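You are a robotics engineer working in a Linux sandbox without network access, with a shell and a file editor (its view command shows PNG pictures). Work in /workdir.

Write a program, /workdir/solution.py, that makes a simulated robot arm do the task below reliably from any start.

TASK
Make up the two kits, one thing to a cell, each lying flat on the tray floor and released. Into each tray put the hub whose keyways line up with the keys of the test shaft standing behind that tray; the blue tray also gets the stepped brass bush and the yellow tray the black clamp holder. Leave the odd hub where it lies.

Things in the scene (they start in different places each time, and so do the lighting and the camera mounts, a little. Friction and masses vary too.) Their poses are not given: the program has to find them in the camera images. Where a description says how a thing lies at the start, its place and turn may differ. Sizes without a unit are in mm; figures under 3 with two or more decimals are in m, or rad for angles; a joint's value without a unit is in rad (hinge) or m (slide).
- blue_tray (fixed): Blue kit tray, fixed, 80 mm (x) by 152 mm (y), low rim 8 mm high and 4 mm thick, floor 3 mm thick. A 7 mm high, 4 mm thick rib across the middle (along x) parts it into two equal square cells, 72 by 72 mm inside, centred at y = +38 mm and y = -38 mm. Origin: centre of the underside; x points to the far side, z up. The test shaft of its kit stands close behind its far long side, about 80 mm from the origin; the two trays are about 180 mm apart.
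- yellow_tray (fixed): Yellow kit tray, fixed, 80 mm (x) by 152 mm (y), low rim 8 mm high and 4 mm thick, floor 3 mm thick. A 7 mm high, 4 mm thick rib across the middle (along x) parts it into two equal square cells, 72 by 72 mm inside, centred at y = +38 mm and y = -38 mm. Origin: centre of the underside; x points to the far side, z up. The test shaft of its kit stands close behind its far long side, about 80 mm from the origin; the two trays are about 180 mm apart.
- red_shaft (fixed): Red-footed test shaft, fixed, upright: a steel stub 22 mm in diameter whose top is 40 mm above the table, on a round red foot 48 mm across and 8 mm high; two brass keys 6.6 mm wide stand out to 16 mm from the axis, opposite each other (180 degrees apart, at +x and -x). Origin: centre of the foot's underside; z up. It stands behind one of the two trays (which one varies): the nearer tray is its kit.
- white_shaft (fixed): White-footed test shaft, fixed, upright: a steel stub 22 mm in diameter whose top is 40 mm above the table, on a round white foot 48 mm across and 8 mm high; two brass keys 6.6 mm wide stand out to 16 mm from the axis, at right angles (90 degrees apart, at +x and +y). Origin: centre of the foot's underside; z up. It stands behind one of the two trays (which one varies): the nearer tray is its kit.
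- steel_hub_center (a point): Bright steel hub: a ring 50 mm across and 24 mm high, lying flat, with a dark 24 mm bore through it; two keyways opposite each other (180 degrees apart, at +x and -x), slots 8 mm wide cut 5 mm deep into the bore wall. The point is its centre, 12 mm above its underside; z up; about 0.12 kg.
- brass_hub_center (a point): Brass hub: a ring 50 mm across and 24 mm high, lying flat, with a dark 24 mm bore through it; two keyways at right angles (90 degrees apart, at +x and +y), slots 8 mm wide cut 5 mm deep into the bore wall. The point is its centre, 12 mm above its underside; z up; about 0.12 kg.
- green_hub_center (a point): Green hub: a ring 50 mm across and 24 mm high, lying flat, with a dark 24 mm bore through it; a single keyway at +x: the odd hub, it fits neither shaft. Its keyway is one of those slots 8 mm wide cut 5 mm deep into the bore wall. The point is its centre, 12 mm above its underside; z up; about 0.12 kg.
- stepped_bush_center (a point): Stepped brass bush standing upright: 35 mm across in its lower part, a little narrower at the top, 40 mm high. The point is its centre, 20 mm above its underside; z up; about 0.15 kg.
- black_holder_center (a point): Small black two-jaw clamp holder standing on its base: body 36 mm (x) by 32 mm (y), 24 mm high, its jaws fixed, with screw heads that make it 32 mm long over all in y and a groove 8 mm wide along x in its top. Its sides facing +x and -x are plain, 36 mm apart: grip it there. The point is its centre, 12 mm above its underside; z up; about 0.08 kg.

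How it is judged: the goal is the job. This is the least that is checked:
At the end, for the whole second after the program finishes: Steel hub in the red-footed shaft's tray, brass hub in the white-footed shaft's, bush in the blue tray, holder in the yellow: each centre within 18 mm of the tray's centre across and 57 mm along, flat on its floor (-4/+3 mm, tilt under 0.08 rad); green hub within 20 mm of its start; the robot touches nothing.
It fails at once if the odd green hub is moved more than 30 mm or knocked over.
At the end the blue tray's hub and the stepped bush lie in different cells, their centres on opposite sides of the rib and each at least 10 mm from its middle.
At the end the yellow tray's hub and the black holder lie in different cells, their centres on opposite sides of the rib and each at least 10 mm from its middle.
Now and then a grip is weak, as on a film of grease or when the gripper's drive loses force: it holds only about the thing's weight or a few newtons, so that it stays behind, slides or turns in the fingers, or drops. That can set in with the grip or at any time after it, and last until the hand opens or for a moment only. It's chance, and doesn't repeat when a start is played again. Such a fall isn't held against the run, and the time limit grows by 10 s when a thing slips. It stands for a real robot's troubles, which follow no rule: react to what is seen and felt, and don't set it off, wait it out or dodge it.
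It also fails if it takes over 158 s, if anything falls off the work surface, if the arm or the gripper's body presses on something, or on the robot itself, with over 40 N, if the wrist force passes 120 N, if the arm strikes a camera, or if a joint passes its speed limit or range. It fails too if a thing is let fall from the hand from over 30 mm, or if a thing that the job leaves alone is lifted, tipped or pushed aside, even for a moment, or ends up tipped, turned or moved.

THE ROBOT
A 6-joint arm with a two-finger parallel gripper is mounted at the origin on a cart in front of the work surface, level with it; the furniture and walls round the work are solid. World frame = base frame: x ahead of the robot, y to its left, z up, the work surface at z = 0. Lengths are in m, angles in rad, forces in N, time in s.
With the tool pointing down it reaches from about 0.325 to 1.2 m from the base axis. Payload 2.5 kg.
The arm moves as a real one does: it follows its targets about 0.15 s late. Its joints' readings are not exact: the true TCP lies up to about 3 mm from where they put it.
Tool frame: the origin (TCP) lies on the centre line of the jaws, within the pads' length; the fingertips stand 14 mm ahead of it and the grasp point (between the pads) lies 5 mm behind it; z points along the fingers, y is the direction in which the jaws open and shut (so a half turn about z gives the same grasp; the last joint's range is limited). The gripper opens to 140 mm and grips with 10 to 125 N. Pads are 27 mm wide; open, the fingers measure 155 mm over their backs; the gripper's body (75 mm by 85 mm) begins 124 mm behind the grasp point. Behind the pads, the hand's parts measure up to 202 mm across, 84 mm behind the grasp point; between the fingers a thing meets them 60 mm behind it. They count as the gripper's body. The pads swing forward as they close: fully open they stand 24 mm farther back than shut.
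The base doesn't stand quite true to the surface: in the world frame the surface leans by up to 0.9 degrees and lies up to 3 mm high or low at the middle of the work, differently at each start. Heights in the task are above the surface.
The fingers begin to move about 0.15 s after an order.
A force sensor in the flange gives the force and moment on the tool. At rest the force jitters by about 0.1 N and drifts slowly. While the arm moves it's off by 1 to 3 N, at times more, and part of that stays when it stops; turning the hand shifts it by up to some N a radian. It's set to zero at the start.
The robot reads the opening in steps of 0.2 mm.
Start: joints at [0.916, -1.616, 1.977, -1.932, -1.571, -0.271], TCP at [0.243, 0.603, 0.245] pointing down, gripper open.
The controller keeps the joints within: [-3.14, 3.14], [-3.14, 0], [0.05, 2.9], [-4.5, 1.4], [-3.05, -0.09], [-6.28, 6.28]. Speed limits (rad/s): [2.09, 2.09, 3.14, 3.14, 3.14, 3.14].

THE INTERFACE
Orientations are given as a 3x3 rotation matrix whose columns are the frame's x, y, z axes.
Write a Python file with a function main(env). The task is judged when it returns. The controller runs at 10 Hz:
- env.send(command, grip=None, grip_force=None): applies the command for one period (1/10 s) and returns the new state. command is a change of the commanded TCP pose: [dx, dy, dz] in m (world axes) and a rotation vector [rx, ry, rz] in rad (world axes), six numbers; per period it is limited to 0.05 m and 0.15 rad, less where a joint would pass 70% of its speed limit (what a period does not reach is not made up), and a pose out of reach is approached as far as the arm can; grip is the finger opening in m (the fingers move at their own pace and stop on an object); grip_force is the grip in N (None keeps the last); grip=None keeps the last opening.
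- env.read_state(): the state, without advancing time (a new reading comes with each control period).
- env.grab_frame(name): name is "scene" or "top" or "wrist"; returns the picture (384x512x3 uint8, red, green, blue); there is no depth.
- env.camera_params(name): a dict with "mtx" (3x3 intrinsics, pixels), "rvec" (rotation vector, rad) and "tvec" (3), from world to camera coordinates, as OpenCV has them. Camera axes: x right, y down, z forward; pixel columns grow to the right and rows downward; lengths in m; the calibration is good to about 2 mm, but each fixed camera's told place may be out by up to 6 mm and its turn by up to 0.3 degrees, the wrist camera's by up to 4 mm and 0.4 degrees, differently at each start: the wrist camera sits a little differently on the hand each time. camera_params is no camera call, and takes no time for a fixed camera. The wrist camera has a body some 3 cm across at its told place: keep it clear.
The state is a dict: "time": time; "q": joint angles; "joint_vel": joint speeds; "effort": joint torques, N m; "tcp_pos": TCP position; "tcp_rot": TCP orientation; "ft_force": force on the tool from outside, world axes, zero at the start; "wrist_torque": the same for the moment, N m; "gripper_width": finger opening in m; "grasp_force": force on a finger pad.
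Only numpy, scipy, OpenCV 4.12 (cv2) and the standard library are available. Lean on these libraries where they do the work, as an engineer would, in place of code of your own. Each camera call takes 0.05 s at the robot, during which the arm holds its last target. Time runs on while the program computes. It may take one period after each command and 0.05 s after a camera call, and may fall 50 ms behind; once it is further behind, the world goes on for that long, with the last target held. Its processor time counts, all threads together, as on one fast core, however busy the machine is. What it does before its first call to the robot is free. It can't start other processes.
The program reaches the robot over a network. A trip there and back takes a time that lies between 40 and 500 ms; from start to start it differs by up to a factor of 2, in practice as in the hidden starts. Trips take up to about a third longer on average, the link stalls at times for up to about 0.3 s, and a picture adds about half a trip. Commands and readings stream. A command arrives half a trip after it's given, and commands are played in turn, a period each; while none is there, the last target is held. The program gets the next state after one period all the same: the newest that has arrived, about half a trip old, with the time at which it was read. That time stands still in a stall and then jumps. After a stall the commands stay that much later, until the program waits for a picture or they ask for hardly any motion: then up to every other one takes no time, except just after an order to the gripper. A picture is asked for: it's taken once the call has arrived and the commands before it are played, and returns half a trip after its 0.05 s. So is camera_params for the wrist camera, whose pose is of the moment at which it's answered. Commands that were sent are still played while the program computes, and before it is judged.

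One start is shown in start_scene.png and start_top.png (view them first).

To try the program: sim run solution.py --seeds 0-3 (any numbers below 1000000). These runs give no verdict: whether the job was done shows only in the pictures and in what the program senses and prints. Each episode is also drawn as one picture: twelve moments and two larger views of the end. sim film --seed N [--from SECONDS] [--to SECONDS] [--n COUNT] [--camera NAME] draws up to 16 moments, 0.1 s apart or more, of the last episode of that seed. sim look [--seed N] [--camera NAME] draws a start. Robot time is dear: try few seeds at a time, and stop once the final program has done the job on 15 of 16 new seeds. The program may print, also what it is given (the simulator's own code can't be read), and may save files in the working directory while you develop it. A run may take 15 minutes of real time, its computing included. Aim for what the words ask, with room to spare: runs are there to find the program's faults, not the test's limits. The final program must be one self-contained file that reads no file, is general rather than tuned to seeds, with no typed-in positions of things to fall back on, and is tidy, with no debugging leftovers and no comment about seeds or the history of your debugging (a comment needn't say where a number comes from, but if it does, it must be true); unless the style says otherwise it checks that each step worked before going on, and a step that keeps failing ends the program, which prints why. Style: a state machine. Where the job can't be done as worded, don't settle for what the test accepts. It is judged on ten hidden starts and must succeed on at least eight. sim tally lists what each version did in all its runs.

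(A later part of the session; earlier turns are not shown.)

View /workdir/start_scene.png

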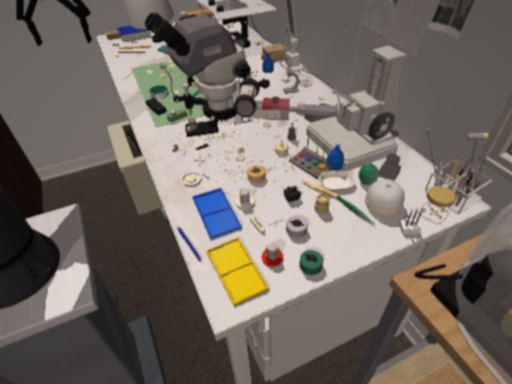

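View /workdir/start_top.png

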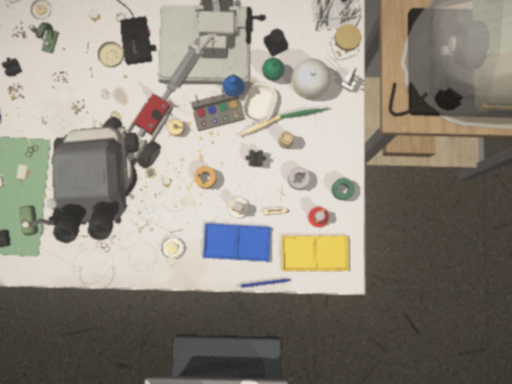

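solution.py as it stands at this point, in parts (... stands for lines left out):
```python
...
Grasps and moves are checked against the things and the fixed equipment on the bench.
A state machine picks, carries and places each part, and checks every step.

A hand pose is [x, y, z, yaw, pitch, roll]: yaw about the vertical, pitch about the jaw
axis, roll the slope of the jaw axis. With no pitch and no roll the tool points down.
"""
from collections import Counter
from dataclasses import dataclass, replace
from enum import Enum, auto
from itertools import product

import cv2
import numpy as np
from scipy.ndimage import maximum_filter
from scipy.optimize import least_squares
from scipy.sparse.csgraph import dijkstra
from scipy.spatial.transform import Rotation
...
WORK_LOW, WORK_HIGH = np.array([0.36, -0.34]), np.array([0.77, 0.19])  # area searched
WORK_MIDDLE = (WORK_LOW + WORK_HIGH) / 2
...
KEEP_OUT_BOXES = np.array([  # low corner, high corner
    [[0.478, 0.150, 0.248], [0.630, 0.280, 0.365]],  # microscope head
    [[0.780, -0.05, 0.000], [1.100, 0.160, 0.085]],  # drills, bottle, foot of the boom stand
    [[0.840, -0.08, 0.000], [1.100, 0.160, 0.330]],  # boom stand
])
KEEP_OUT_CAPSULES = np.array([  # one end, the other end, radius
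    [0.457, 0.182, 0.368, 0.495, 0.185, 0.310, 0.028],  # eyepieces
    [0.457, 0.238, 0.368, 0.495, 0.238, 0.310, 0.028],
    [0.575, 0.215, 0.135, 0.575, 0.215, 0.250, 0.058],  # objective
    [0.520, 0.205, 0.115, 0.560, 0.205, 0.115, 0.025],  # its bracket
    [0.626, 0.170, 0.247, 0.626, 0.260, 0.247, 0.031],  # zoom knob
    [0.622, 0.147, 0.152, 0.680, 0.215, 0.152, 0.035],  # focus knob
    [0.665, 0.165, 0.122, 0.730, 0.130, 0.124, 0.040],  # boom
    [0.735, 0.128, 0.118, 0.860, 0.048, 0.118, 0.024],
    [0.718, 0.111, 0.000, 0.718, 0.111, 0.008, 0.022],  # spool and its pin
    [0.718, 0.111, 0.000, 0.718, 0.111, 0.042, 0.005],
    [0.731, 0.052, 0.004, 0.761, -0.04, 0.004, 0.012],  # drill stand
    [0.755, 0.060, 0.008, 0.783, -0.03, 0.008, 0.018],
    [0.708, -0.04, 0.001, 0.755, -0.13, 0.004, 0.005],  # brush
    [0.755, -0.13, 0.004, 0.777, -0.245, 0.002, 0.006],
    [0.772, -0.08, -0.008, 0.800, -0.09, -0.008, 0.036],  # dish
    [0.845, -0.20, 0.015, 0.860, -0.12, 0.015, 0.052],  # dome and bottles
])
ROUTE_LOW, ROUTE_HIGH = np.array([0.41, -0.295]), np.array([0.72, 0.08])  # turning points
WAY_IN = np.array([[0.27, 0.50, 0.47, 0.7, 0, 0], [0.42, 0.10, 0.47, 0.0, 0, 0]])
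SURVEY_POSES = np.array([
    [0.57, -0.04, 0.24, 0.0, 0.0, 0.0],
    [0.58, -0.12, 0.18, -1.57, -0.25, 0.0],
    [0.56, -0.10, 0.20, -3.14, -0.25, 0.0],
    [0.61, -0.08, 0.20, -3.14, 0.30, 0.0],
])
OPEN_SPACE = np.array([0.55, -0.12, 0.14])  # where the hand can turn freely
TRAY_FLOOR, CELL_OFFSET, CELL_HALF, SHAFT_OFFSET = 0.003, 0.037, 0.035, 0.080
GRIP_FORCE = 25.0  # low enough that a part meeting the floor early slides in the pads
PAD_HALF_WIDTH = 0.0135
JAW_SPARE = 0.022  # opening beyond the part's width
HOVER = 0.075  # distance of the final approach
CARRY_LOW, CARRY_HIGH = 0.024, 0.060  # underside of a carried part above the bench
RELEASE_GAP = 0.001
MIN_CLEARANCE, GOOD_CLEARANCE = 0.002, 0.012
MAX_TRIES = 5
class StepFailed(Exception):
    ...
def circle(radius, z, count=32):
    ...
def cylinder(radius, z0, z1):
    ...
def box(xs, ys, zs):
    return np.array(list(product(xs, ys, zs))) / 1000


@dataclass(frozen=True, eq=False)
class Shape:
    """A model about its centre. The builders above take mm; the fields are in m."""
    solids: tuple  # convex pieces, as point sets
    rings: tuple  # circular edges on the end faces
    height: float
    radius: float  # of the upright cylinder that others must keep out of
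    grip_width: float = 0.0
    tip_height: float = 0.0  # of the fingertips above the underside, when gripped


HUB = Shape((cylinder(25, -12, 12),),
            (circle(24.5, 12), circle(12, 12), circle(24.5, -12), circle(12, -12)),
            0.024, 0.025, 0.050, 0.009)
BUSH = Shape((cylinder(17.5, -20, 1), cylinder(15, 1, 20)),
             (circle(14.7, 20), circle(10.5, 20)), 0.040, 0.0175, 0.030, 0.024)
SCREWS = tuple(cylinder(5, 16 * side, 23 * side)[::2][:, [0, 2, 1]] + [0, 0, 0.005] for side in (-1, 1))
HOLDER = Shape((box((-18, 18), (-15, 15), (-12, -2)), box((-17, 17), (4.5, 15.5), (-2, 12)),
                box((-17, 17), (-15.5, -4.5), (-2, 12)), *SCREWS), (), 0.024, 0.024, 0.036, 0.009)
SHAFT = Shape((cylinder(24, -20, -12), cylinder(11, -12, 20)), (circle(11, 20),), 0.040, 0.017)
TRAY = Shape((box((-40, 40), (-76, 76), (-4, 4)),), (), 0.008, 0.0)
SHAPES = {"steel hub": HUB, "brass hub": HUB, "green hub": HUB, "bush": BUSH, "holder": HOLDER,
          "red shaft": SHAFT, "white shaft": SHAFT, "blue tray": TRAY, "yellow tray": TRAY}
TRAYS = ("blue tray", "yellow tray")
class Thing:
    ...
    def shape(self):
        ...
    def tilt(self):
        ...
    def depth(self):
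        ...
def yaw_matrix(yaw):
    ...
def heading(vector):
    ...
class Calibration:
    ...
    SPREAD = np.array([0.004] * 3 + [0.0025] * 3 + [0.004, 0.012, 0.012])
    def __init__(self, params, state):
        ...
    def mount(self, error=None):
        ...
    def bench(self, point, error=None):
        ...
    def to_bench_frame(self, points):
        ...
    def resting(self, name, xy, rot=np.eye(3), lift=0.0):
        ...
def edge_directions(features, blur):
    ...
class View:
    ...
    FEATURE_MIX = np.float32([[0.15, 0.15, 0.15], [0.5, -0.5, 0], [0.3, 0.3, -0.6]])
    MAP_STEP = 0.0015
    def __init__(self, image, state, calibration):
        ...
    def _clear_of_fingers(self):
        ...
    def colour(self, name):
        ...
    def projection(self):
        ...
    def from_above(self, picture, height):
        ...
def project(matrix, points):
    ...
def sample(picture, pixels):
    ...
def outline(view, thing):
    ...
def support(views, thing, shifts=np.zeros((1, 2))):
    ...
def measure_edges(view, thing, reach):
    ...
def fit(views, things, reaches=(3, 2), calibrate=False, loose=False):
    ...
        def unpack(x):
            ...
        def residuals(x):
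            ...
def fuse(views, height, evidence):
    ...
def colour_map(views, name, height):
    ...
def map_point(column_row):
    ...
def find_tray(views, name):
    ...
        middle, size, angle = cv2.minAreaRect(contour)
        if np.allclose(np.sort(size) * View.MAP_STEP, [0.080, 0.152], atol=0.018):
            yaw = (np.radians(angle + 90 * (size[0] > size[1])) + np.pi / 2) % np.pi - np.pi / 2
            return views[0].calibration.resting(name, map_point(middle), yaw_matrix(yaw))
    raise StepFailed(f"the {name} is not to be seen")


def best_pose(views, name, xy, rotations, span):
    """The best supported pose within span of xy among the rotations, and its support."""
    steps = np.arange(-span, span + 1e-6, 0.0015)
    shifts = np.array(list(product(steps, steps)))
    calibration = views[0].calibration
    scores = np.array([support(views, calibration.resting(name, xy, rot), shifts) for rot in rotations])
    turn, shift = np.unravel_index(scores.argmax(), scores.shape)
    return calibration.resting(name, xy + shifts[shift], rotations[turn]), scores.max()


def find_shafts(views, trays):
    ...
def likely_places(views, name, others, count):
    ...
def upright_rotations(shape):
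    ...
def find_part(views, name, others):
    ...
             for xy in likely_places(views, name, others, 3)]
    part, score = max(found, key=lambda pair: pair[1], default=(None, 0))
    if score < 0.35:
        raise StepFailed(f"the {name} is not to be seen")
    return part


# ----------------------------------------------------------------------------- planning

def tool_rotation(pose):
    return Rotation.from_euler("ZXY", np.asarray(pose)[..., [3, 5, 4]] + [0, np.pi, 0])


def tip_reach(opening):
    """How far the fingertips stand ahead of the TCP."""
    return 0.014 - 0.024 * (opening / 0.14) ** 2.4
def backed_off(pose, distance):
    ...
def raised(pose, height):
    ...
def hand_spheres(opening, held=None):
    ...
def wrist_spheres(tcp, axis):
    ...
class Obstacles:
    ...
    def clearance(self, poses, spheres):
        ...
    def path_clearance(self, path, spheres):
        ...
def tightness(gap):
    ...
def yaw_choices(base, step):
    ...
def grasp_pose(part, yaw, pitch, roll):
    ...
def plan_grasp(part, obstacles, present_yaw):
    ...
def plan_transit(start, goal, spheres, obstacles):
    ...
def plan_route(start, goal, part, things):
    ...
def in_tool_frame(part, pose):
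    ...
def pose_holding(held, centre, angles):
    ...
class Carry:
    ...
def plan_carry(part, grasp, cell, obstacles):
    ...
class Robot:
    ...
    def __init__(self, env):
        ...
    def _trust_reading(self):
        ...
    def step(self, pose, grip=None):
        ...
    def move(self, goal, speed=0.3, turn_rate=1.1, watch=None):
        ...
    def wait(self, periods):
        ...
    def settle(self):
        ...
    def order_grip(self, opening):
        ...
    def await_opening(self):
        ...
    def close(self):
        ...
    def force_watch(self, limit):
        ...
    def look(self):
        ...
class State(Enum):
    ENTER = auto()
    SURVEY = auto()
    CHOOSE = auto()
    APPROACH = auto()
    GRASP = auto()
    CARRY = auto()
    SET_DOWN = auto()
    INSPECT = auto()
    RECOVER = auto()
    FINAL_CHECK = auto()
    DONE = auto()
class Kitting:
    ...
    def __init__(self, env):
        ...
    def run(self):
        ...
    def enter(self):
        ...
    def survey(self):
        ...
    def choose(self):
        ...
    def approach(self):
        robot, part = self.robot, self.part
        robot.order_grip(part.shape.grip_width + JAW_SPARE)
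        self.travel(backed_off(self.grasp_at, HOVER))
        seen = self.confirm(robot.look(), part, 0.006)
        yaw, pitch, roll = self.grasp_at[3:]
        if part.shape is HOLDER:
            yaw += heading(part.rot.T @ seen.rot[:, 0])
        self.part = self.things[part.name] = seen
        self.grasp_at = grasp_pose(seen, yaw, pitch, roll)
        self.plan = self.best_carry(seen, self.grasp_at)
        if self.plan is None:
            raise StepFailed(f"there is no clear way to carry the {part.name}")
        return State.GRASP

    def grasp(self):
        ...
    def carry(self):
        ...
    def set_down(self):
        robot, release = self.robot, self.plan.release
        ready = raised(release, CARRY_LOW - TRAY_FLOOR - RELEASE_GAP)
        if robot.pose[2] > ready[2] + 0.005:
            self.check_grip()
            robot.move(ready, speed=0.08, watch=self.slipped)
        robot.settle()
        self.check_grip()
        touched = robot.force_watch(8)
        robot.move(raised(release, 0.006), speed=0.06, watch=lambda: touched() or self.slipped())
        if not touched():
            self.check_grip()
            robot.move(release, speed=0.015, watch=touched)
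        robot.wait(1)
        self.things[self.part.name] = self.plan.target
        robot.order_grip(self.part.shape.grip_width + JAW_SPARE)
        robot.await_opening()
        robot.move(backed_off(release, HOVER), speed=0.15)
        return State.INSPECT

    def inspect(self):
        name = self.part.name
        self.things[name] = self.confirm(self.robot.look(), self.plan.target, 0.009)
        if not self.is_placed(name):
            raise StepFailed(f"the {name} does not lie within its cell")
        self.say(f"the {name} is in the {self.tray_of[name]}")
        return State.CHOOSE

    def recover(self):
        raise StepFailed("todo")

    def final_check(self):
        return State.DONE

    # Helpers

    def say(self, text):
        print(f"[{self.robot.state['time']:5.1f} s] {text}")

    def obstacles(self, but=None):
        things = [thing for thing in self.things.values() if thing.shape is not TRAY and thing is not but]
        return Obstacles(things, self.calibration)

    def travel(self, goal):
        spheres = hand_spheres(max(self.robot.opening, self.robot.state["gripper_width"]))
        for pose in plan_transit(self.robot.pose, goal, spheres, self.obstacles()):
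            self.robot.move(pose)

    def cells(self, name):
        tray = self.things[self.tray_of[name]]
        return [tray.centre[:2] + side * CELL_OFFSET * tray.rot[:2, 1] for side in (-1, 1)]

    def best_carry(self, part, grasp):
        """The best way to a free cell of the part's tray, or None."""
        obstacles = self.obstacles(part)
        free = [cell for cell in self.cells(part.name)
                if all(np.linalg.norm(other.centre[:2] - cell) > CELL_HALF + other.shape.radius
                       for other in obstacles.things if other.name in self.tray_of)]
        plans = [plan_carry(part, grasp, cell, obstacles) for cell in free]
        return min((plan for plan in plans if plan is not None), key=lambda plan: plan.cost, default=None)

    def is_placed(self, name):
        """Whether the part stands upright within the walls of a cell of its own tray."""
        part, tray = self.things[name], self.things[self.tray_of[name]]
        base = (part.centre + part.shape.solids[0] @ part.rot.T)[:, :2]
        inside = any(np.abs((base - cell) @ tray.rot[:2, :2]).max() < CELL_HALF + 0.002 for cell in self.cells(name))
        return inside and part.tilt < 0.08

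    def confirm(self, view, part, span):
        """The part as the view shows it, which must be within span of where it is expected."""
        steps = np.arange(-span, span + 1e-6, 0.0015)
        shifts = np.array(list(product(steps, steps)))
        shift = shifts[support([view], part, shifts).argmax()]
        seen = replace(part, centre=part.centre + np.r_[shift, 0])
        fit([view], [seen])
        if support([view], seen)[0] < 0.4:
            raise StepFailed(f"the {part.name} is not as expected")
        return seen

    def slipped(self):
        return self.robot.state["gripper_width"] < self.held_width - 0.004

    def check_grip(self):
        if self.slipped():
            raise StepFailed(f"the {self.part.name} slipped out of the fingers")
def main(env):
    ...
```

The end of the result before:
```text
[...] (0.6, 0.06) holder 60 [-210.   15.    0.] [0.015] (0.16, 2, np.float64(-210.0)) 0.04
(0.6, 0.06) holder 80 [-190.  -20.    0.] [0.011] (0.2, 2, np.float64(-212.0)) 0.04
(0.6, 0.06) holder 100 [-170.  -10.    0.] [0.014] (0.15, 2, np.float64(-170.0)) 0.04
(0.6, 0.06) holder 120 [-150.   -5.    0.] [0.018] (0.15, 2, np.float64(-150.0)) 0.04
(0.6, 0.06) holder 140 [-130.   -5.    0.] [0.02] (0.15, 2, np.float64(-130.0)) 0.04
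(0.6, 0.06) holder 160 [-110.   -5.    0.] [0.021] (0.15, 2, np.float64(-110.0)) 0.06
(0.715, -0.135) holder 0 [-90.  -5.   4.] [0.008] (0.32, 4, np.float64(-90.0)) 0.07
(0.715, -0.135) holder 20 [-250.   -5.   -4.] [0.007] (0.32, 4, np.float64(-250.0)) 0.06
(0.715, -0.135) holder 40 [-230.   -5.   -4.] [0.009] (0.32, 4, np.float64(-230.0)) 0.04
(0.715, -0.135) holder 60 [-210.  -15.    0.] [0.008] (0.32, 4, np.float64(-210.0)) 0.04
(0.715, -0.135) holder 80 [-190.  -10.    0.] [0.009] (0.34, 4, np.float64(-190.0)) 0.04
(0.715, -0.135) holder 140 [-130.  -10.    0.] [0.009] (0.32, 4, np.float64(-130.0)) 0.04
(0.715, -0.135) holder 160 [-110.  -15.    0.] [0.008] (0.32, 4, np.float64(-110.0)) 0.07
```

```bash
cd /workdir; python3 - <<'E'
t=open('solution.py').read()
a=t.index("    def recover(self):");b=t.index("    # Helpers")
t=t[:a]+'''    def recover(self):
        robot = self.robot
        if self.part is not None:
            robot.order_grip(self.part.shape.grip_width + JAW_SPARE)
            robot.await_opening()
            rise = self.calibration.bench(robot.pose) + HOVER + 0.02 - robot.pose[2]
            robot.move(backed_off(robot.pose, max(rise, 0)), speed=0.12)
        self.relocate()
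        return State.CHOOSE

    def final_check(self):
        self.relocate()
        stray = [name for name in self.tray_of if not self.is_placed(name)]
        if stray:
            self.say("not in place: " + ", ".join(stray))
            return State.CHOOSE
        moved = np.linalg.norm(self.things["green hub"].centre - self.odd_start)
        self.say(f"both kits are complete; the odd hub lies {1000 * moved:.0f} mm from its start")
        return State.DONE

'''+t[b:]
t=t.replace('''    def cells(self, name):''','''    def relocate(self):
        """Look from the survey poses until every loose part has been seen again."""
        robot, views = self.robot, []
        missing = ["green hub", *self.tray_of]
        for pose in sorted(SURVEY_POSES, key=lambda pose: abs(pose[3] - robot.pose[3])):
            self.travel(pose)
            views.append(robot.look())
            if len(views) < 2:
                continue
            for name in list(missing):
                with suppress(StepFailed):
                    self.things[name] = confirm(views, self.things[name], 0.003)
                    missing.remove(name)
            for name in list(missing):
                with suppress(StepFailed):
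                    known = [thing for thing in self.things.values() if thing.name not in missing]
                    part = find_part(views, name, known)
                    fit(views, [part], loose=True)
                    self.things[name] = part
                    missing.remove(name)
            if not missing:
                return
        raise StepFailed("cannot find the " + " or the ".join(missing))

    def cells(self, name):''')
a=t.index("    def confirm(self");b=t.index("    def slipped")
t=t[:a]+t[b:]
t=t.replace('''

# ----------------------------------------------------------------------------- planning''','''

def confirm(views, part, span):
    """The part as the views show it, which must be within span of where it is expected."""
    shifts = shift_grid(span)
    seen = replace(part, centre=part.centre + np.r_[shifts[support(views, part, shifts).argmax()], 0])
    fit(views, [seen])
    if support(views, seen)[0] < 0.4:
        raise StepFailed(f"the {part.name} is not as expected")
    return seen


# ----------------------------------------------------------------------------- planning''')
t=t.replace('''    steps = np.arange(-span, span + 1e-6, 0.0015)
    shifts = np.array(list(product(steps, steps)))
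    calibration = views''','''    shifts = shift_grid(span)
    calibration = views''').replace('''def best_pose(''','''def shift_grid(span):
    steps = np.arange(-span, span + 1e-6, 0.0015)
    return np.array(list(product(steps, steps)))


def best_pose(''')
t=t.replace("self.confirm(robot.look(), part","confirm([robot.look()], part").replace("self.confirm(self.robot.look(),","confirm([self.robot.look()],")
t=t.replace("from dataclasses","from contextlib import suppress\nfrom dataclasses")
open('solution.py','w').write(t)
E
cat > hook.py <<'E'

# ---- development harness
import pickle as _pk, os as _os
np.set_printoptions(precision=4,suppress=True,linewidth=170)
_D={'views':[],'log':[],'ev':[]}
def _save():
    _pk.dump(_D,open(_D['f'],'wb'))
_look=Robot.look
def look(self):
    self.settle(); im=self.env.grab_frame('wrist'); self.state=self.env.read_state()
    _D['views'].append((im,self.state,self.calibration.error.copy())); _save()
    return View(im,self.state,self.calibration)
Robot.look=look
_step=Robot.step
def step(self,pose,grip=None):
    _step(self,pose,grip); s=self.state
    _D['log'].append(np.r_[s['time'],s['tcp_pos'],pose,s['gripper_width'],s['grasp_force'],s['ft_force'],s['wrist_torque']])
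Robot.step=step
_confirm=confirm
def confirm(views,part,span):
    try: s=_confirm(views,part,span)
    except StepFailed:
        print('   confirm FAIL',part.name,support(views,part,shift_grid(span)).max().round(2)); raise
    if len(views)==1: print('   confirm',part.name,((s.centre-part.centre)*1000).round(1),support(views,s).round(2))
    return s
for _n in ('grasp','carry','set_down','choose','recover'):
    def _w(f,n):
        def g(self):
            k=len(_D['log']); _D['ev'].append((n,k))
            if n=='choose' and 'seen' not in _D:
                _D['seen']=1; print('   cal',self.calibration.error)
                print('  ',[(t.name,tuple(float(a) for a in t.centre[:2].round(3))) for t in self.things.values()])
            try: return f(self)
            finally:
                L=np.array(_D['log'][k:])
                if n in('grasp','carry','set_down') and len(L):
                    extra=''
                    if n=='grasp': extra='%s ang %s legs %d cost %.2f'%(self.part.name,np.degrees(self.robot.pose[3:]).round(),len(self.plan.path)-1,self.plan.cost)
                    print('   %s t=%.1f w=%.1f gf=%.0f..%.0f dF=%s'%(n,L[-1,0],L[-1,10]*1000,L[:,11].min(),L[:,11].max(),np.abs(L[:,12:15]-L[0,12:15]).max(0).round(0)),extra)
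                if n=='recover' and self.part is not None:
                    p=self.things[self.part.name]; print('   refound',p.centre,'tilt',round(p.tilt,2))
        return g
    setattr(Kitting,_n,_w(getattr(Kitting,_n),_n))
def main(env):
    k=Kitting(env); _D['f']='d/r_%d.pkl'%(abs(env.camera_params('top')['tvec'][0])*1e7); print(_D['f'])
    _D['cal']=(k.calibration.intrinsics,k.calibration.told_rot,k.calibration.told_pos)
    try: k.run()
    finally: _save()
E
cat > exp1.py <<'E'
_close=Robot.close
def close(self):
    w=_close(self)
    if 'exp' not in _D:
        _D['exp']=1
        for d in (.006,.003,.002,.001,.0005,0):
            self.order_grip(w-d); self.wait(10); print('   over',d,self.state['gripper_width'],self.state['grasp_force'])
        self.order_grip(0);self.wait(8)
    return w
Robot.close=close
E
cat solution.py hook.py exp1.py > dev.py; sim run dev.py --seeds 0
```

```text
seed 0: ran (87.83 s, 1.83 s of it while the program computed)
  peaks (forces smoothed over 0.04 s; joint_speed as a share of its limit): {'wrist_N': 15.24, 'joint_speed': 0.45}
  printed:
    d/r_725429.pkl
    [ 14.5 s] kits: {'steel hub': 'blue tray', 'brass hub': 'yellow tray', 'bush': 'blue tray', 'holder': 'yellow tray'}
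       cal [ 0.0023  0.0033  0.0069  0.0023 -0.0011 -0.0007  0.0011  0.0022  0.0055]
       [('blue tray', (0.45, -0.22)), ('yellow tray', (0.454, -0.03)), ('red shaft', (0.534, -0.218)), ('white shaft', (0.529, -0.021)), ('green hub', (0.596, 0.046)), ('holder', (0.597, -0.095)), ('brass hub', (0.599, -0.281)), ('bush', (0.664, 0.078)), ('steel hub', (0.701, -0.151))]
       confirm holder [-0.4 -0.4 -0. ] [0.69]
       over 0.006 0.034626 25.431760847568512
       over 0.003 0.034626 25.431638807058334
       over 0.002 0.034626 25.43296381831169
       over 0.001 0.034626 25.43240413069725
       over 0.0005 0.034626 25.431345105171204
       over 0 0.0348 23.019312769174576
       grasp t=28.3 w=34.8 gf=0..25 dF=[1. 2. 5.] holder ang [-198.    0.    0.] legs 1 cost 0.14
       carry t=30.1 w=34.8 gf=24..25 dF=[2. 2. 6.] 
       set_down t=33.9 w=57.9 gf=0..25 dF=[1. 1. 2.] 
       confirm holder [-0.1 -0.5 -0. ] [0.7]
    [ 35.3 s] the holder is in the yellow tray
       confirm bush [-1.3  0.4 -0. ] [0.78]
       grasp t=41.4 w=33.2 gf=0..25 dF=[2. 1. 6.] bush ang [-285.    6.    0.] legs 3 cost 0.34
       carry t=45.5 w=33.2 gf=25..25 dF=[3. 1. 8.] 
       set_down t=49.2 w=52.0 gf=0..25 dF=[1. 2. 2.] 
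       confirm bush [-0.2 -0.4 -0. ] [0.89]
    [ 50.7 s] the bush is in the blue tray
       confirm brass hub [-0.1  0.6  0. ] [0.89]
       grasp t=55.9 w=48.7 gf=0..25 dF=[ 3.  4. 20.] brass hub ang [-285.    0.    0.] legs 1 cost 2.32
       carry t=59.5 w=48.7 gf=25..25 dF=[1. 2. 8.] 
       set_down t=64.3 w=72.0 gf=0..26 dF=[ 3.  2. 16.] 
       confirm brass hub [ 0.7 -0.6  0. ] [0.82]
    [ 65.6 s] the brass hub is in the yellow tray
       confirm steel hub [-1.1  0.7  0. ] [0.72]
       grasp t=71.2 w=48.9 gf=0..25 dF=[1. 2. 5.] steel hub ang [-285.    0.    0.] legs 3 cost 0.31
       carry t=75.0 w=48.9 gf=25..25 dF=[2. 2. 7.] 
       set_down t=78.9 w=72.0 gf=0..25 dF=[1. 1. 2.] 
       confirm steel hub [ 0.1 -0.2 -0. ] [0.9]
    [ 80.5 s] the steel hub is in the blue tray
    [ 86.1 s] both kits are complete; the odd hub lies 0 mm from its start
seed 0 drawn, picture: /workdir/pics/film_4_0.png
1 run
```

View /workdir/pics/film_4_0.png

```bash
cd /workdir; cat > lg.py <<'E'
import pickle,sys,numpy as np
np.set_printoptions(precision=1,suppress=True,linewidth=170)
D=pickle.load(open(sys.argv[1],'rb'));L=np.array(D['log']);ev={k:n for n,k in D['ev']}
for k,r in enumerate(L):
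    if float(sys.argv[2])<=r[0]<=float(sys.argv[3]): print('%.2f'%r[0],r[1:4]*1000,'cmdz %.1f w %.1f gf %.1f'%(r[6]*1000,r[10]*1000,r[11]),r[12:15],ev.get(k,''))
E
python3 lg.py d/r_725429.pkl 53 57.5;python3 lg.py d/r_725429.pkl 59.5 64; cat > vw.py <<'E'
import pickle,sys,numpy as np,cv2
D=pickle.load(open(sys.argv[1],'rb'));ims=[v[0].copy() for v in D['views']]
for i,(m,v) in enumerate(zip(ims,D['views'])): cv2.putText(m,'%d t=%.0f'%(i,v[1]['time']),(5,375),0,0.7,(255,0,255),2)
if len(sys.argv)>2: ims=[ims[int(a)] for a in sys.argv[2:]]
ims+=[ims[0]*0]*(-len(ims)%4)
cv2.imwrite('m.png',np.vstack([np.hstack(ims[i:i+4]) for i in range(0,len(ims),4)])[...,::-1])
E
python3 vw.py d/r_725429.pkl
```

View /workdir/m.png

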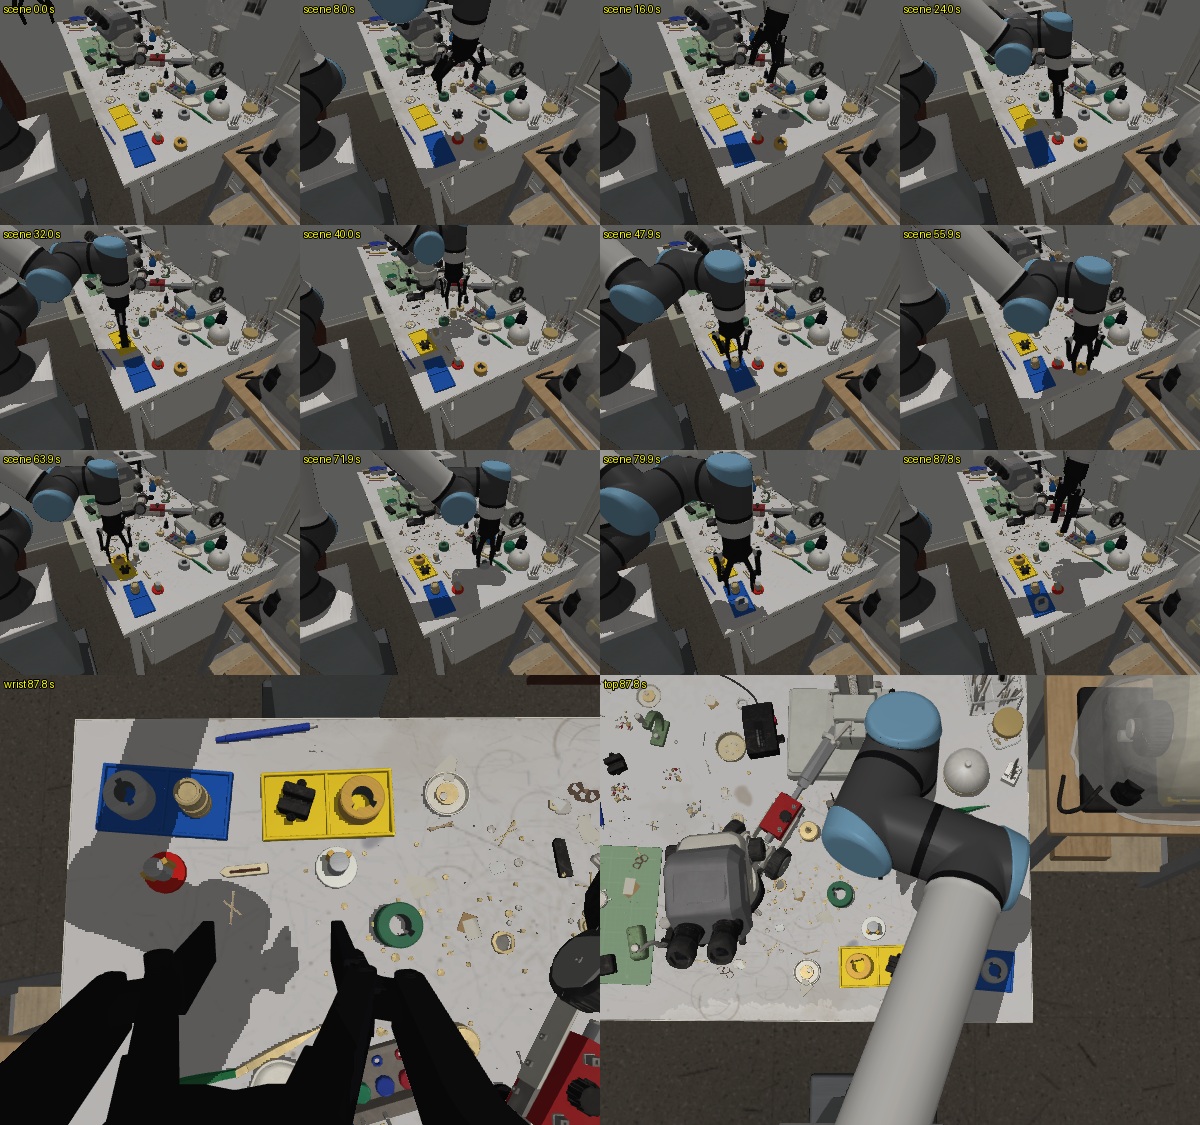

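```text
53.33 [ 598.5 -280.7   96. ] cmdz 93.2 w 72.0 gf 0.0 [-1.1 -0.  -0.2] grasp
53.42 [ 598.5 -280.7   96. ] cmdz 87.6 w 72.0 gf 0.0 [-0.9  0.3 -0.5] 
53.52 [ 598.5 -280.7   96. ] cmdz 79.2 w 72.0 gf 0.0 [-1.1  0.  -0.2] 
53.64 [ 598.5 -280.7   96. ] cmdz 67.9 w 72.0 gf 0.0 [-1.2 -0.1 -0.5] 
53.76 [ 598.6 -280.7   95.2] cmdz 59.5 w 72.0 gf 0.0 [-1.4  0.1 -0.1] 
53.87 [ 598.6 -280.7   92.3] cmdz 53.8 w 72.0 gf 0.0 [-1.2 -0.3  0.4] 
53.94 [ 598.6 -280.7   88.5] cmdz 51.0 w 72.0 gf 0.0 [-0.5  0.2  0.4] 
54.04 [ 598.5 -280.5   82.2] cmdz 50.0 w 72.0 gf 0.0 [-1.4  0.5  1.3] 
54.12 [ 598.6 -280.6   76.1] cmdz 47.8 w 72.0 gf 0.0 [-0.2 -0.7  1.2] 
54.23 [ 598.5 -280.4   67.2] cmdz 44.6 w 72.0 gf 0.0 [-0.8  0.1  0. ] 
54.37 [ 598.3 -280.1   57. ] cmdz 40.3 w 72.0 gf 0.0 [-0.8  0.8 -0.2] 
54.47 [ 598.3 -280.    52.9] cmdz 36.0 w 72.0 gf 0.0 [-0.7  1.1 -0.4] 
54.55 [ 598.3 -280.    51. ] cmdz 31.8 w 72.0 gf 0.0 [-1.   0.  -0.1] 
54.64 [ 598.4 -280.1   49.2] cmdz 27.5 w 72.0 gf 0.0 [-0.8  0.2  0.5] 
54.76 [ 598.4 -280.1   46.1] cmdz 24.3 w 72.0 gf 0.0 [-1.1  0.8  0.3] 
54.83 [ 598.4 -280.1   43.4] cmdz 22.1 w 72.0 gf 0.0 [-0.8  0.4  0.2] 
54.93 [ 598.4 -280.1   39.4] cmdz 21.0 w 72.0 gf 0.0 [-1.   0.8 -0.3] 
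55.03 [ 598.4 -280.1   35.1] cmdz 21.0 w 72.0 gf 0.0 [-1.   0.6 -0. ] 
55.17 [ 598.4 -280.1   29.2] cmdz 21.0 w 72.0 gf 0.0 [-0.9  0.1 -0.3] 
55.18 [ 598.4 -280.1   28.9] cmdz 21.0 w 72.0 gf 0.0 [-0.7  0.1 -0.3] 
55.28 [ 598.3 -280.1   25.4] cmdz 21.0 w 72.0 gf 0.0 [-0.7  0.6 -0.1] 
55.45 [ 598.3 -280.1   22. ] cmdz 21.0 w 72.0 gf 0.0 [-0.5  0.7  0.2] 
55.53 [ 598.3 -280.1   21.3] cmdz 21.0 w 71.2 gf 0.0 [-0.6  0.3  0.1] 
55.63 [ 598.4 -280.1   21.1] cmdz 21.0 w 48.9 gf 24.8 [-4.6  3.7 20.3] 
55.77 [ 598.6 -280.3   21.3] cmdz 21.0 w 48.7 gf 24.8 [-1.5  0.7  5. ] 
55.87 [ 598.6 -280.3   21.3] cmdz 21.0 w 48.7 gf 24.8 [-1.2  1.   5.5] 
55.89 [ 598.6 -280.3   21.3] cmdz 21.0 w 48.7 gf 24.8 [-1.4  0.8  5.6] 
55.98 [ 598.6 -280.3   21.3] cmdz 22.9 w 48.7 gf 24.8 [-1.3  0.9  5.4] carry
56.14 [ 598.6 -280.3   21.3] cmdz 26.7 w 48.7 gf 24.8 [-1.4  0.8  5.5] 
56.27 [ 598.6 -280.3   21.3] cmdz 32.3 w 48.7 gf 24.8 [-1.3  0.6  5.4] 
56.37 [ 598.6 -280.3   21.3] cmdz 39.8 w 48.7 gf 24.8 [-1.1  0.4  5.7] 
56.46 [ 598.6 -280.3   21.4] cmdz 47.3 w 48.7 gf 24.7 [-0.2 -0.2  1.1] 
56.51 [ 598.4 -280.1   21.6] cmdz 54.8 w 48.7 gf 24.9 [-0.4 -0.3 -1.2] 
56.66 [ 598.2 -280.    24.9] cmdz 62.3 w 48.7 gf 24.9 [-0.8  0.6 -2.2] 
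56.77 [ 598.2 -280.    30. ] cmdz 69.8 w 48.7 gf 24.9 [-0.6 -0.2 -1.8] 
56.88 [ 598.3 -280.    37.1] cmdz 75.4 w 48.7 gf 24.9 [-1.2  0.3 -1.4] 
56.97 [ 598.3 -280.    43.8] cmdz 79.2 w 48.7 gf 24.9 [-1.4  1.1 -1.9] 
57.07 [ 598.3 -280.    51.2] cmdz 81.0 w 48.7 gf 24.9 [-1.3  1.1 -1.7] 
57.15 [ 598.3 -280.    57.5] cmdz 81.1 w 48.7 gf 24.9 [-0.6  0.5 -2.1] 
57.23 [ 598.3 -280.    63.1] cmdz 81.1 w 48.7 gf 24.9 [-0.4  0.5 -1.8] 
57.37 [ 598.4 -280.1   72.3] cmdz 81.1 w 48.7 gf 24.9 [-0.9 -0.3 -2.1] 
57.46 [ 598.4 -280.1   76.6] cmdz 81.2 w 48.7 gf 24.9 [-0.   0.2 -1.7] 
59.55 [481.  -47.6  82. ] cmdz 82.3 w 48.7 gf 24.9 [-1.4 -0.6 -1.1] 
59.58 [479.3 -44.3  82. ] cmdz 80.5 w 48.7 gf 24.9 [-1.   0.2 -1.3] set_down
59.77 [466.8 -19.5  82.2] cmdz 76.9 w 48.7 gf 24.9 [-1.3  0.5 -1.9] 
59.85 [462.  -10.1  82.2] cmdz 71.5 w 48.7 gf 24.9 [-0.7  0.8 -1.8] 
59.92 [458.5  -3.4  82.2] cmdz 64.3 w 48.7 gf 24.9 [-0.3  0.2 -1.7] 
60.02 [455.3   2.9  82.2] cmdz 57.1 w 48.7 gf 24.9 [-0.6  0.4 -2.4] 
60.14 [453.6   6.3  81.4] cmdz 51.7 w 48.7 gf 24.9 [-0.3  0.3 -1.5] 
60.21 [453.3   6.8  80.1] cmdz 48.1 w 48.7 gf 24.9 [-1.   0.8 -0.8] 
60.36 [453.2   7.2  74.3] cmdz 46.3 w 48.7 gf 24.9 [-0.6  0.9 -0.8] 
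60.45 [453.2   7.2  68.9] cmdz 46.3 w 48.7 gf 24.9 [-1.   0.5 -0.8] 
60.55 [453.1   7.2  62. ] cmdz 46.3 w 48.7 gf 24.9 [-1.  -0.4 -1.4] 
60.67 [453.    7.3  54.4] cmdz 46.3 w 48.7 gf 24.9 [-1.2  0.1 -1. ] 
60.77 [453.    7.3  50.4] cmdz 46.3 w 48.7 gf 24.9 [-1.1 -0.1 -1.1] 
60.85 [453.    7.3  48. ] cmdz 46.3 w 48.7 gf 24.9 [-0.5 -0.3 -1.6] 
60.92 [453.    7.3  46.9] cmdz 46.3 w 48.7 gf 24.9 [-0.3 -0.  -1.1] 
61.01 [453.    7.3  46.4] cmdz 46.3 w 48.7 gf 24.9 [-0.  -0.2 -0.9] 
61.13 [453.    7.3  46.2] cmdz 46.3 w 48.7 gf 24.9 [-0.1 -0.4 -1.1] 
61.23 [453.    7.3  46.2] cmdz 45.1 w 48.7 gf 24.9 [-0.1 -0.6 -1. ] 
61.36 [453.    7.3  46.2] cmdz 42.8 w 48.7 gf 24.9 [-0.  -0.4 -1.2] 
61.48 [453.    7.3  46.2] cmdz 39.3 w 48.7 gf 24.9 [-0.2 -0.3 -0.8] 
61.56 [453.    7.3  46.2] cmdz 35.8 w 48.7 gf 24.9 [ 0.1 -0.3 -1. ] 
61.65 [453.    7.3  46.2] cmdz 33.5 w 48.7 gf 24.9 [-0.2 -0.3 -1. ] 
61.76 [453.1   7.2  45.8] cmdz 32.3 w 48.7 gf 24.9 [-0.3  0.  -1. ] 
61.80 [453.1   7.2  45.3] cmdz 32.0 w 48.7 gf 24.9 [-0.7  0.1 -1. ] 
61.88 [453.1   7.2  44.1] cmdz 31.4 w 48.7 gf 24.9 [ 0.1  0.8 -0.9] 
62.02 [453.1   7.2  40.1] cmdz 30.5 w 48.7 gf 24.9 [-0.3  0.6 -1. ] 
62.14 [453.    7.3  36.1] cmdz 29.3 w 48.7 gf 24.9 [-0.8  0.6 -1.1] 
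62.27 [453.    7.3  33.3] cmdz 28.1 w 48.7 gf 24.9 [-1.2  0.4 -1.1] 
62.33 [453.    7.3  32.7] cmdz 27.2 w 48.7 gf 24.9 [-1.8  0.3 -0.9] 
62.45 [453.    7.3  31.9] cmdz 26.6 w 48.7 gf 24.9 [-1.3  0.4 -0.8] 
62.51 [453.    7.3  31.5] cmdz 26.3 w 48.7 gf 24.9 [-1.5  0.3 -0.8] 
62.58 [453.    7.3  31. ] cmdz 26.3 w 48.7 gf 24.9 [-1.5 -0.  -0.7] 
62.74 [453.    7.3  29.2] cmdz 26.3 w 48.7 gf 24.9 [-1.1 -0.  -1.3] 
62.83 [453.    7.3  28.2] cmdz 26.3 w 48.7 gf 24.9 [-1.1  0.3 -1.5] 
62.94 [453.    7.3  27.3] cmdz 26.3 w 48.7 gf 24.9 [-1.1  0.8 -1.2] 
63.07 [453.5   7.1  26.9] cmdz 26.3 w 48.7 gf 25.9 [-4.1  1.4 12.8] 
63.13 [453.6   7.   26.9] cmdz 26.3 w 48.7 gf 26.0 [-4.   1.8 15. ] 
63.27 [453.8   7.   26.9] cmdz 26.3 w 49.6 gf 12.6 [0.1 0.4 3.5] 
63.37 [453.2   7.2  26.4] cmdz 26.3 w 71.0 gf 0.0 [-0.7  0.4  0.7] 
63.45 [453.1   7.2  26.3] cmdz 29.4 w 72.0 gf 0.0 [-1.   0.5  0.8] 
63.55 [453.1   7.2  26.3] cmdz 35.7 w 72.0 gf 0.0 [-0.8  0.2  0.1] 
63.67 [453.1   7.2  26.3] cmdz 45.0 w 72.0 gf 0.0 [-0.9  0.5  0.6] 
63.73 [453.1   7.2  26.3] cmdz 57.5 w 72.0 gf 0.0 [-0.9  0.4  0.4] 
63.88 [453.1   7.2  26.4] cmdz 70.0 w 72.0 gf 0.0 [-1.1  0.3  0.3] 
63.97 [453.    7.2  27.6] cmdz 82.5 w 72.0 gf 0.0 [-0.8  0.4 -0.2]
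```

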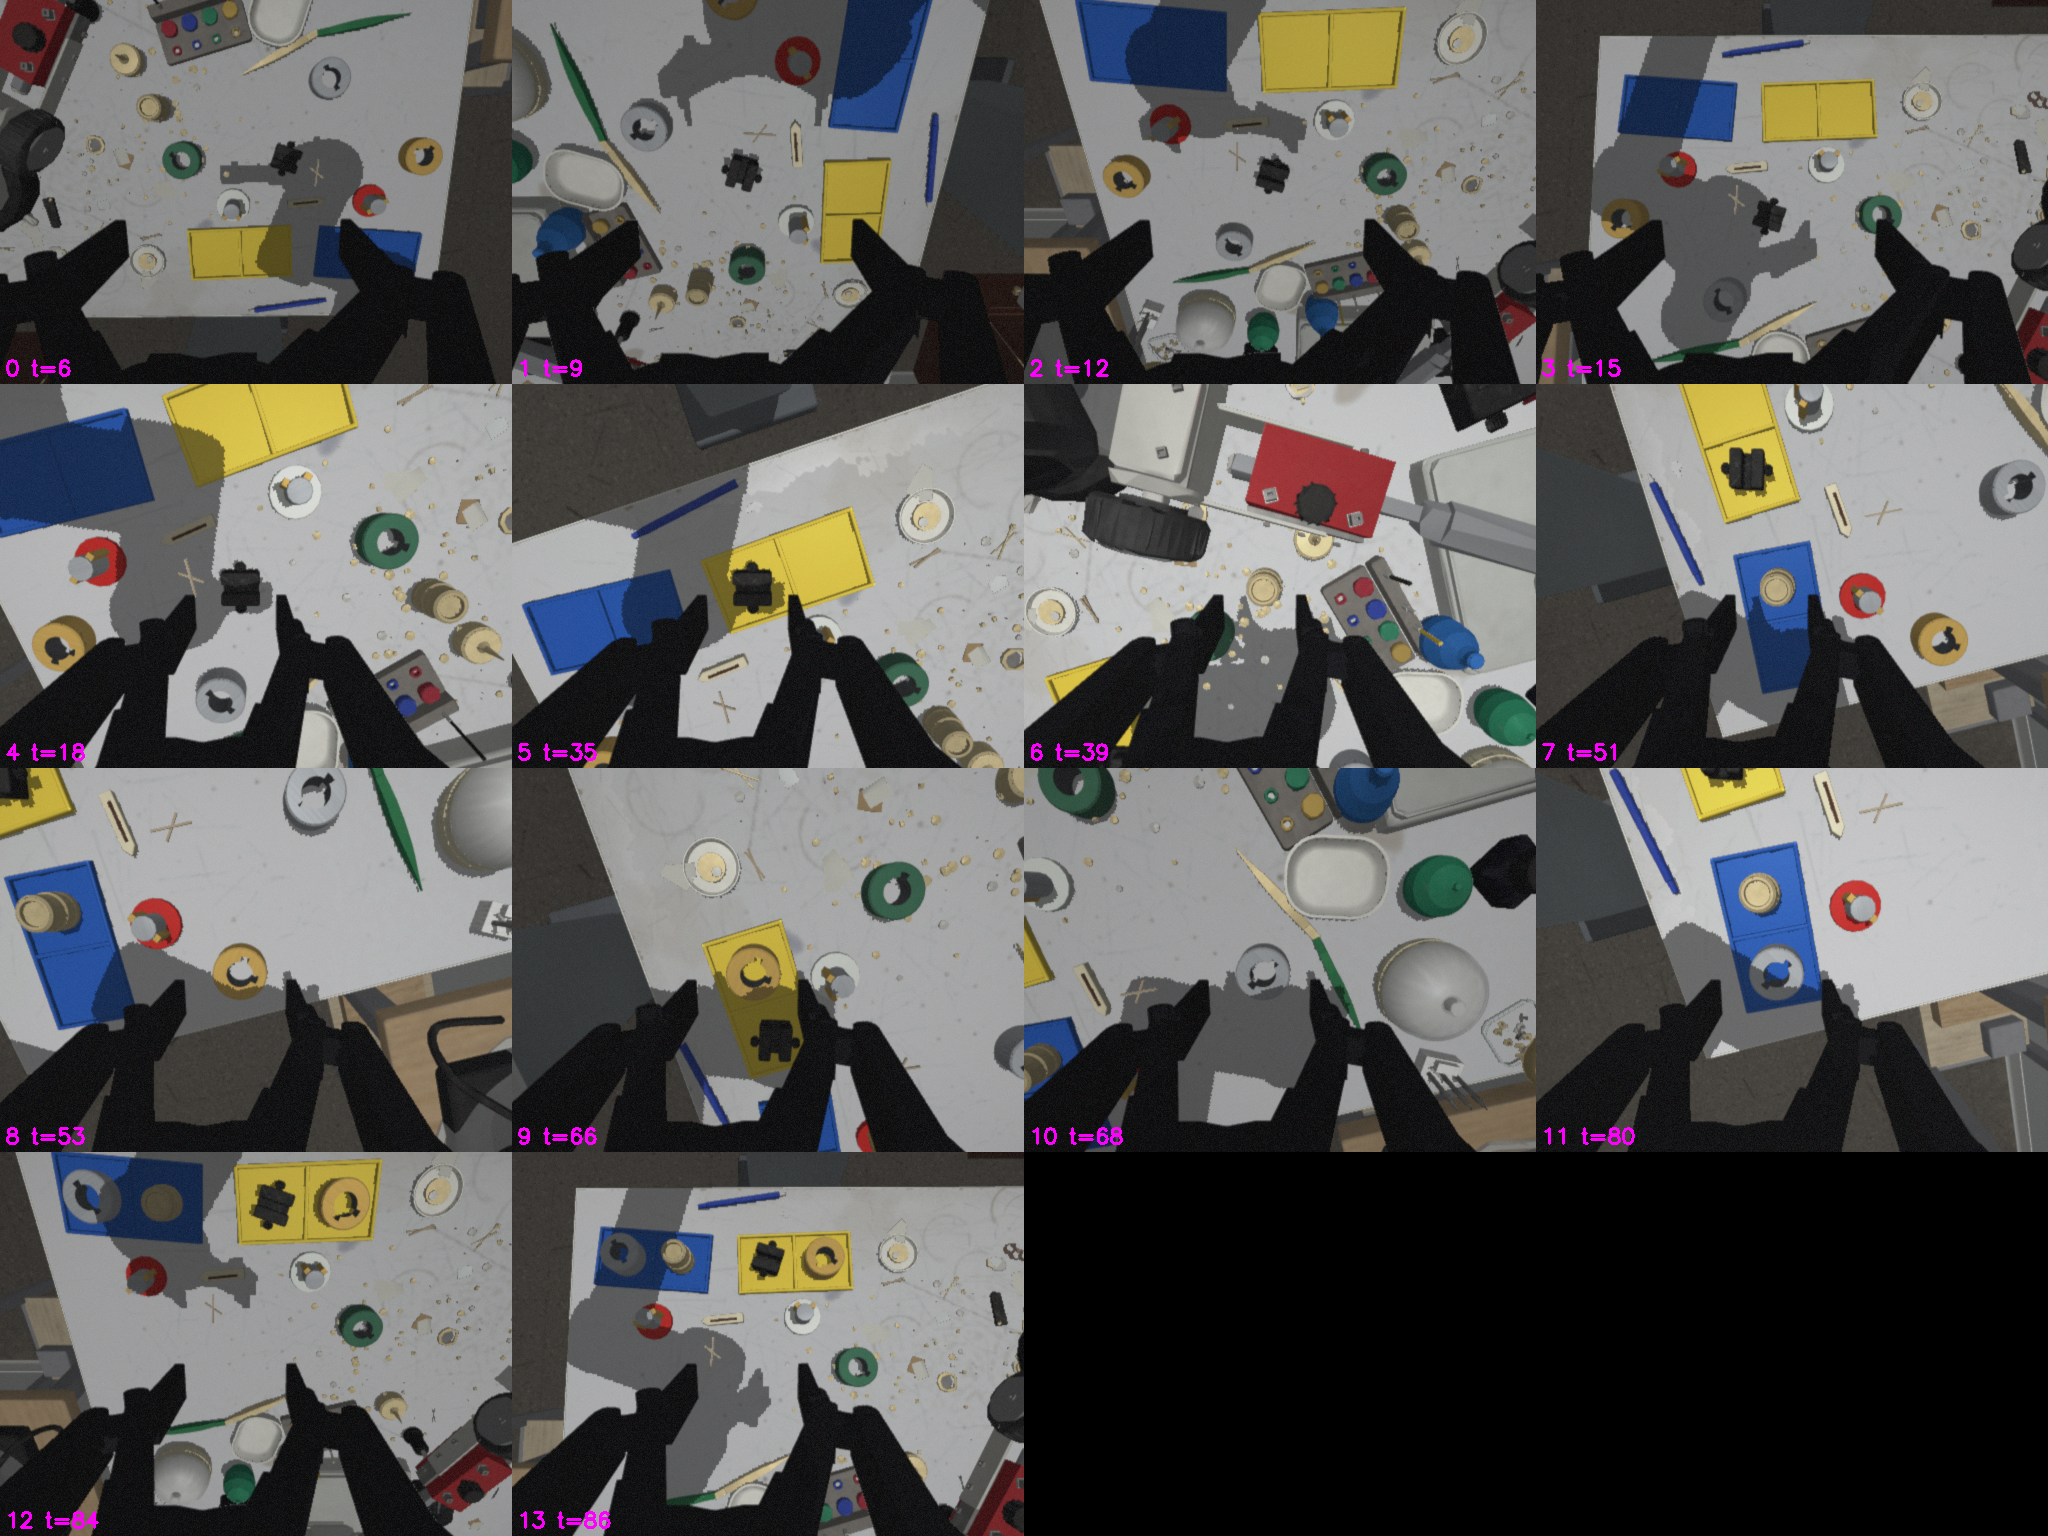

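```bash
cd /workdir; python3 - <<'E'
t=open('solution.py').read()
t=t.replace("0.040, 0.0175, 0.030, 0.024)","0.040, 0.0175, 0.034, 0.022)")
t=t.replace('''        ready = raised(release, CARRY_LOW - TRAY_FLOOR - RELEASE_GAP)
        if robot.pose[2] > ready[2] + 0.005:
            self.check_grip()
            robot.move(ready, speed=0.08, watch=self.slipped)
        robot.settle()
        self.check_grip()
''','''        ready = raised(release, CARRY_LOW - TRAY_FLOOR - RELEASE_GAP)
        self.check_grip()
        # Should the part drop now, the fingers must not shut and come down on top of it.
        robot.order_grip(robot.state["gripper_width"] - 0.0006)
        if robot.pose[2] > ready[2] + 0.005:
            robot.move(ready, speed=0.08, watch=self.slipped)
        robot.settle()
        self.check_grip()
''')
t=t.replace('''        return self.robot.state["gripper_width"] < self.held_width - 0.004''','''        state = self.robot.state
        return state["gripper_width"] < self.held_width - 0.006 or state["grasp_force"] < 0.1''')
t=t.replace('''        return min((plan for plan in plans if plan is not None), key=lambda plan: plan.cost, default=None)''','''        middle = np.mean([self.things[name].centre for name in TRAYS], axis=0)
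        # Outer cells first: the way between the shafts leads past the inner ones.
        return min((plan for plan in plans if plan is not None), default=None,
                   key=lambda plan: plan.cost - 5 * np.linalg.norm(plan.target.centre - middle))''')
open('solution.py','w').write(t)
E
cat > exp2.py <<'E'
def set_down(self):
    r=self.robot; rel=self.plan.release
    r.move(raised(rel,.020),speed=.08); r.settle(); w=r.state['gripper_width']
    r.order_grip(w+.003); r.wait(5); r.order_grip(w-.0006); r.wait(8); k=len(_D['log']); print('   free',w,r.state['gripper_width'],r.state['grasp_force'])
    r.move(raised(rel,.006),speed=.06); r.settle(); L=np.array(_D['log'][k:]); print('   RAM',self.part.name,np.abs(L[:,12:15]-L[0,12:15]).max(0),L[-1,10:12])
    self.things[self.part.name]=self.plan.target
    r.order_grip(w+.023); r.await_opening(); r.move(backed_off(rel,HOVER),speed=.15); return State.INSPECT
Kitting.set_down=set_down
E
cat solution.py hook.py exp2.py > dev.py; sim run dev.py --seeds 1
```

```text
seed 1: stopped at 25.90 s: the force at the wrist passed 120 N (25.9 s, 1.27 s of it while the program computed)
  peaks (forces smoothed over 0.04 s; joint_speed as a share of its limit): {'wrist_N': 121.17, 'joint_speed': 0.45}
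  printed:
    d/r_777599.pkl
    [ 12.8 s] kits: {'steel hub': 'yellow tray', 'brass hub': 'blue tray', 'bush': 'blue tray', 'holder': 'yellow tray'}
       cal [ 0.0023  0.0006  0.0073  0.0019  0.0029 -0.0014 -0.0017 -0.0115 -0.0018]
       [('blue tray', (0.443, -0.037)), ('yellow tray', (0.446, -0.21)), ('white shaft', (0.517, -0.024)), ('red shaft', (0.529, -0.218)), ('green hub', (0.695, -0.223)), ('holder', (0.729, -0.348)), ('brass hub', (0.638, -0.287)), ('bush', (0.704, -0.136)), ('steel hub', (0.661, 0.008))]
       confirm brass hub [-0.6  0.8 -0. ] [0.87]
       grasp t=18.8 w=48.7 gf=0..25 dF=[1. 1. 6.] brass hub ang [-180.    0.    0.] legs 3 cost 0.35
       carry t=22.9 w=48.7 gf=25..25 dF=[3. 2. 8.] 
       free 0.04872 0.048198 0.0
seed 1 drawn, picture: /workdir/pics/film_5_1.png
1 run
```

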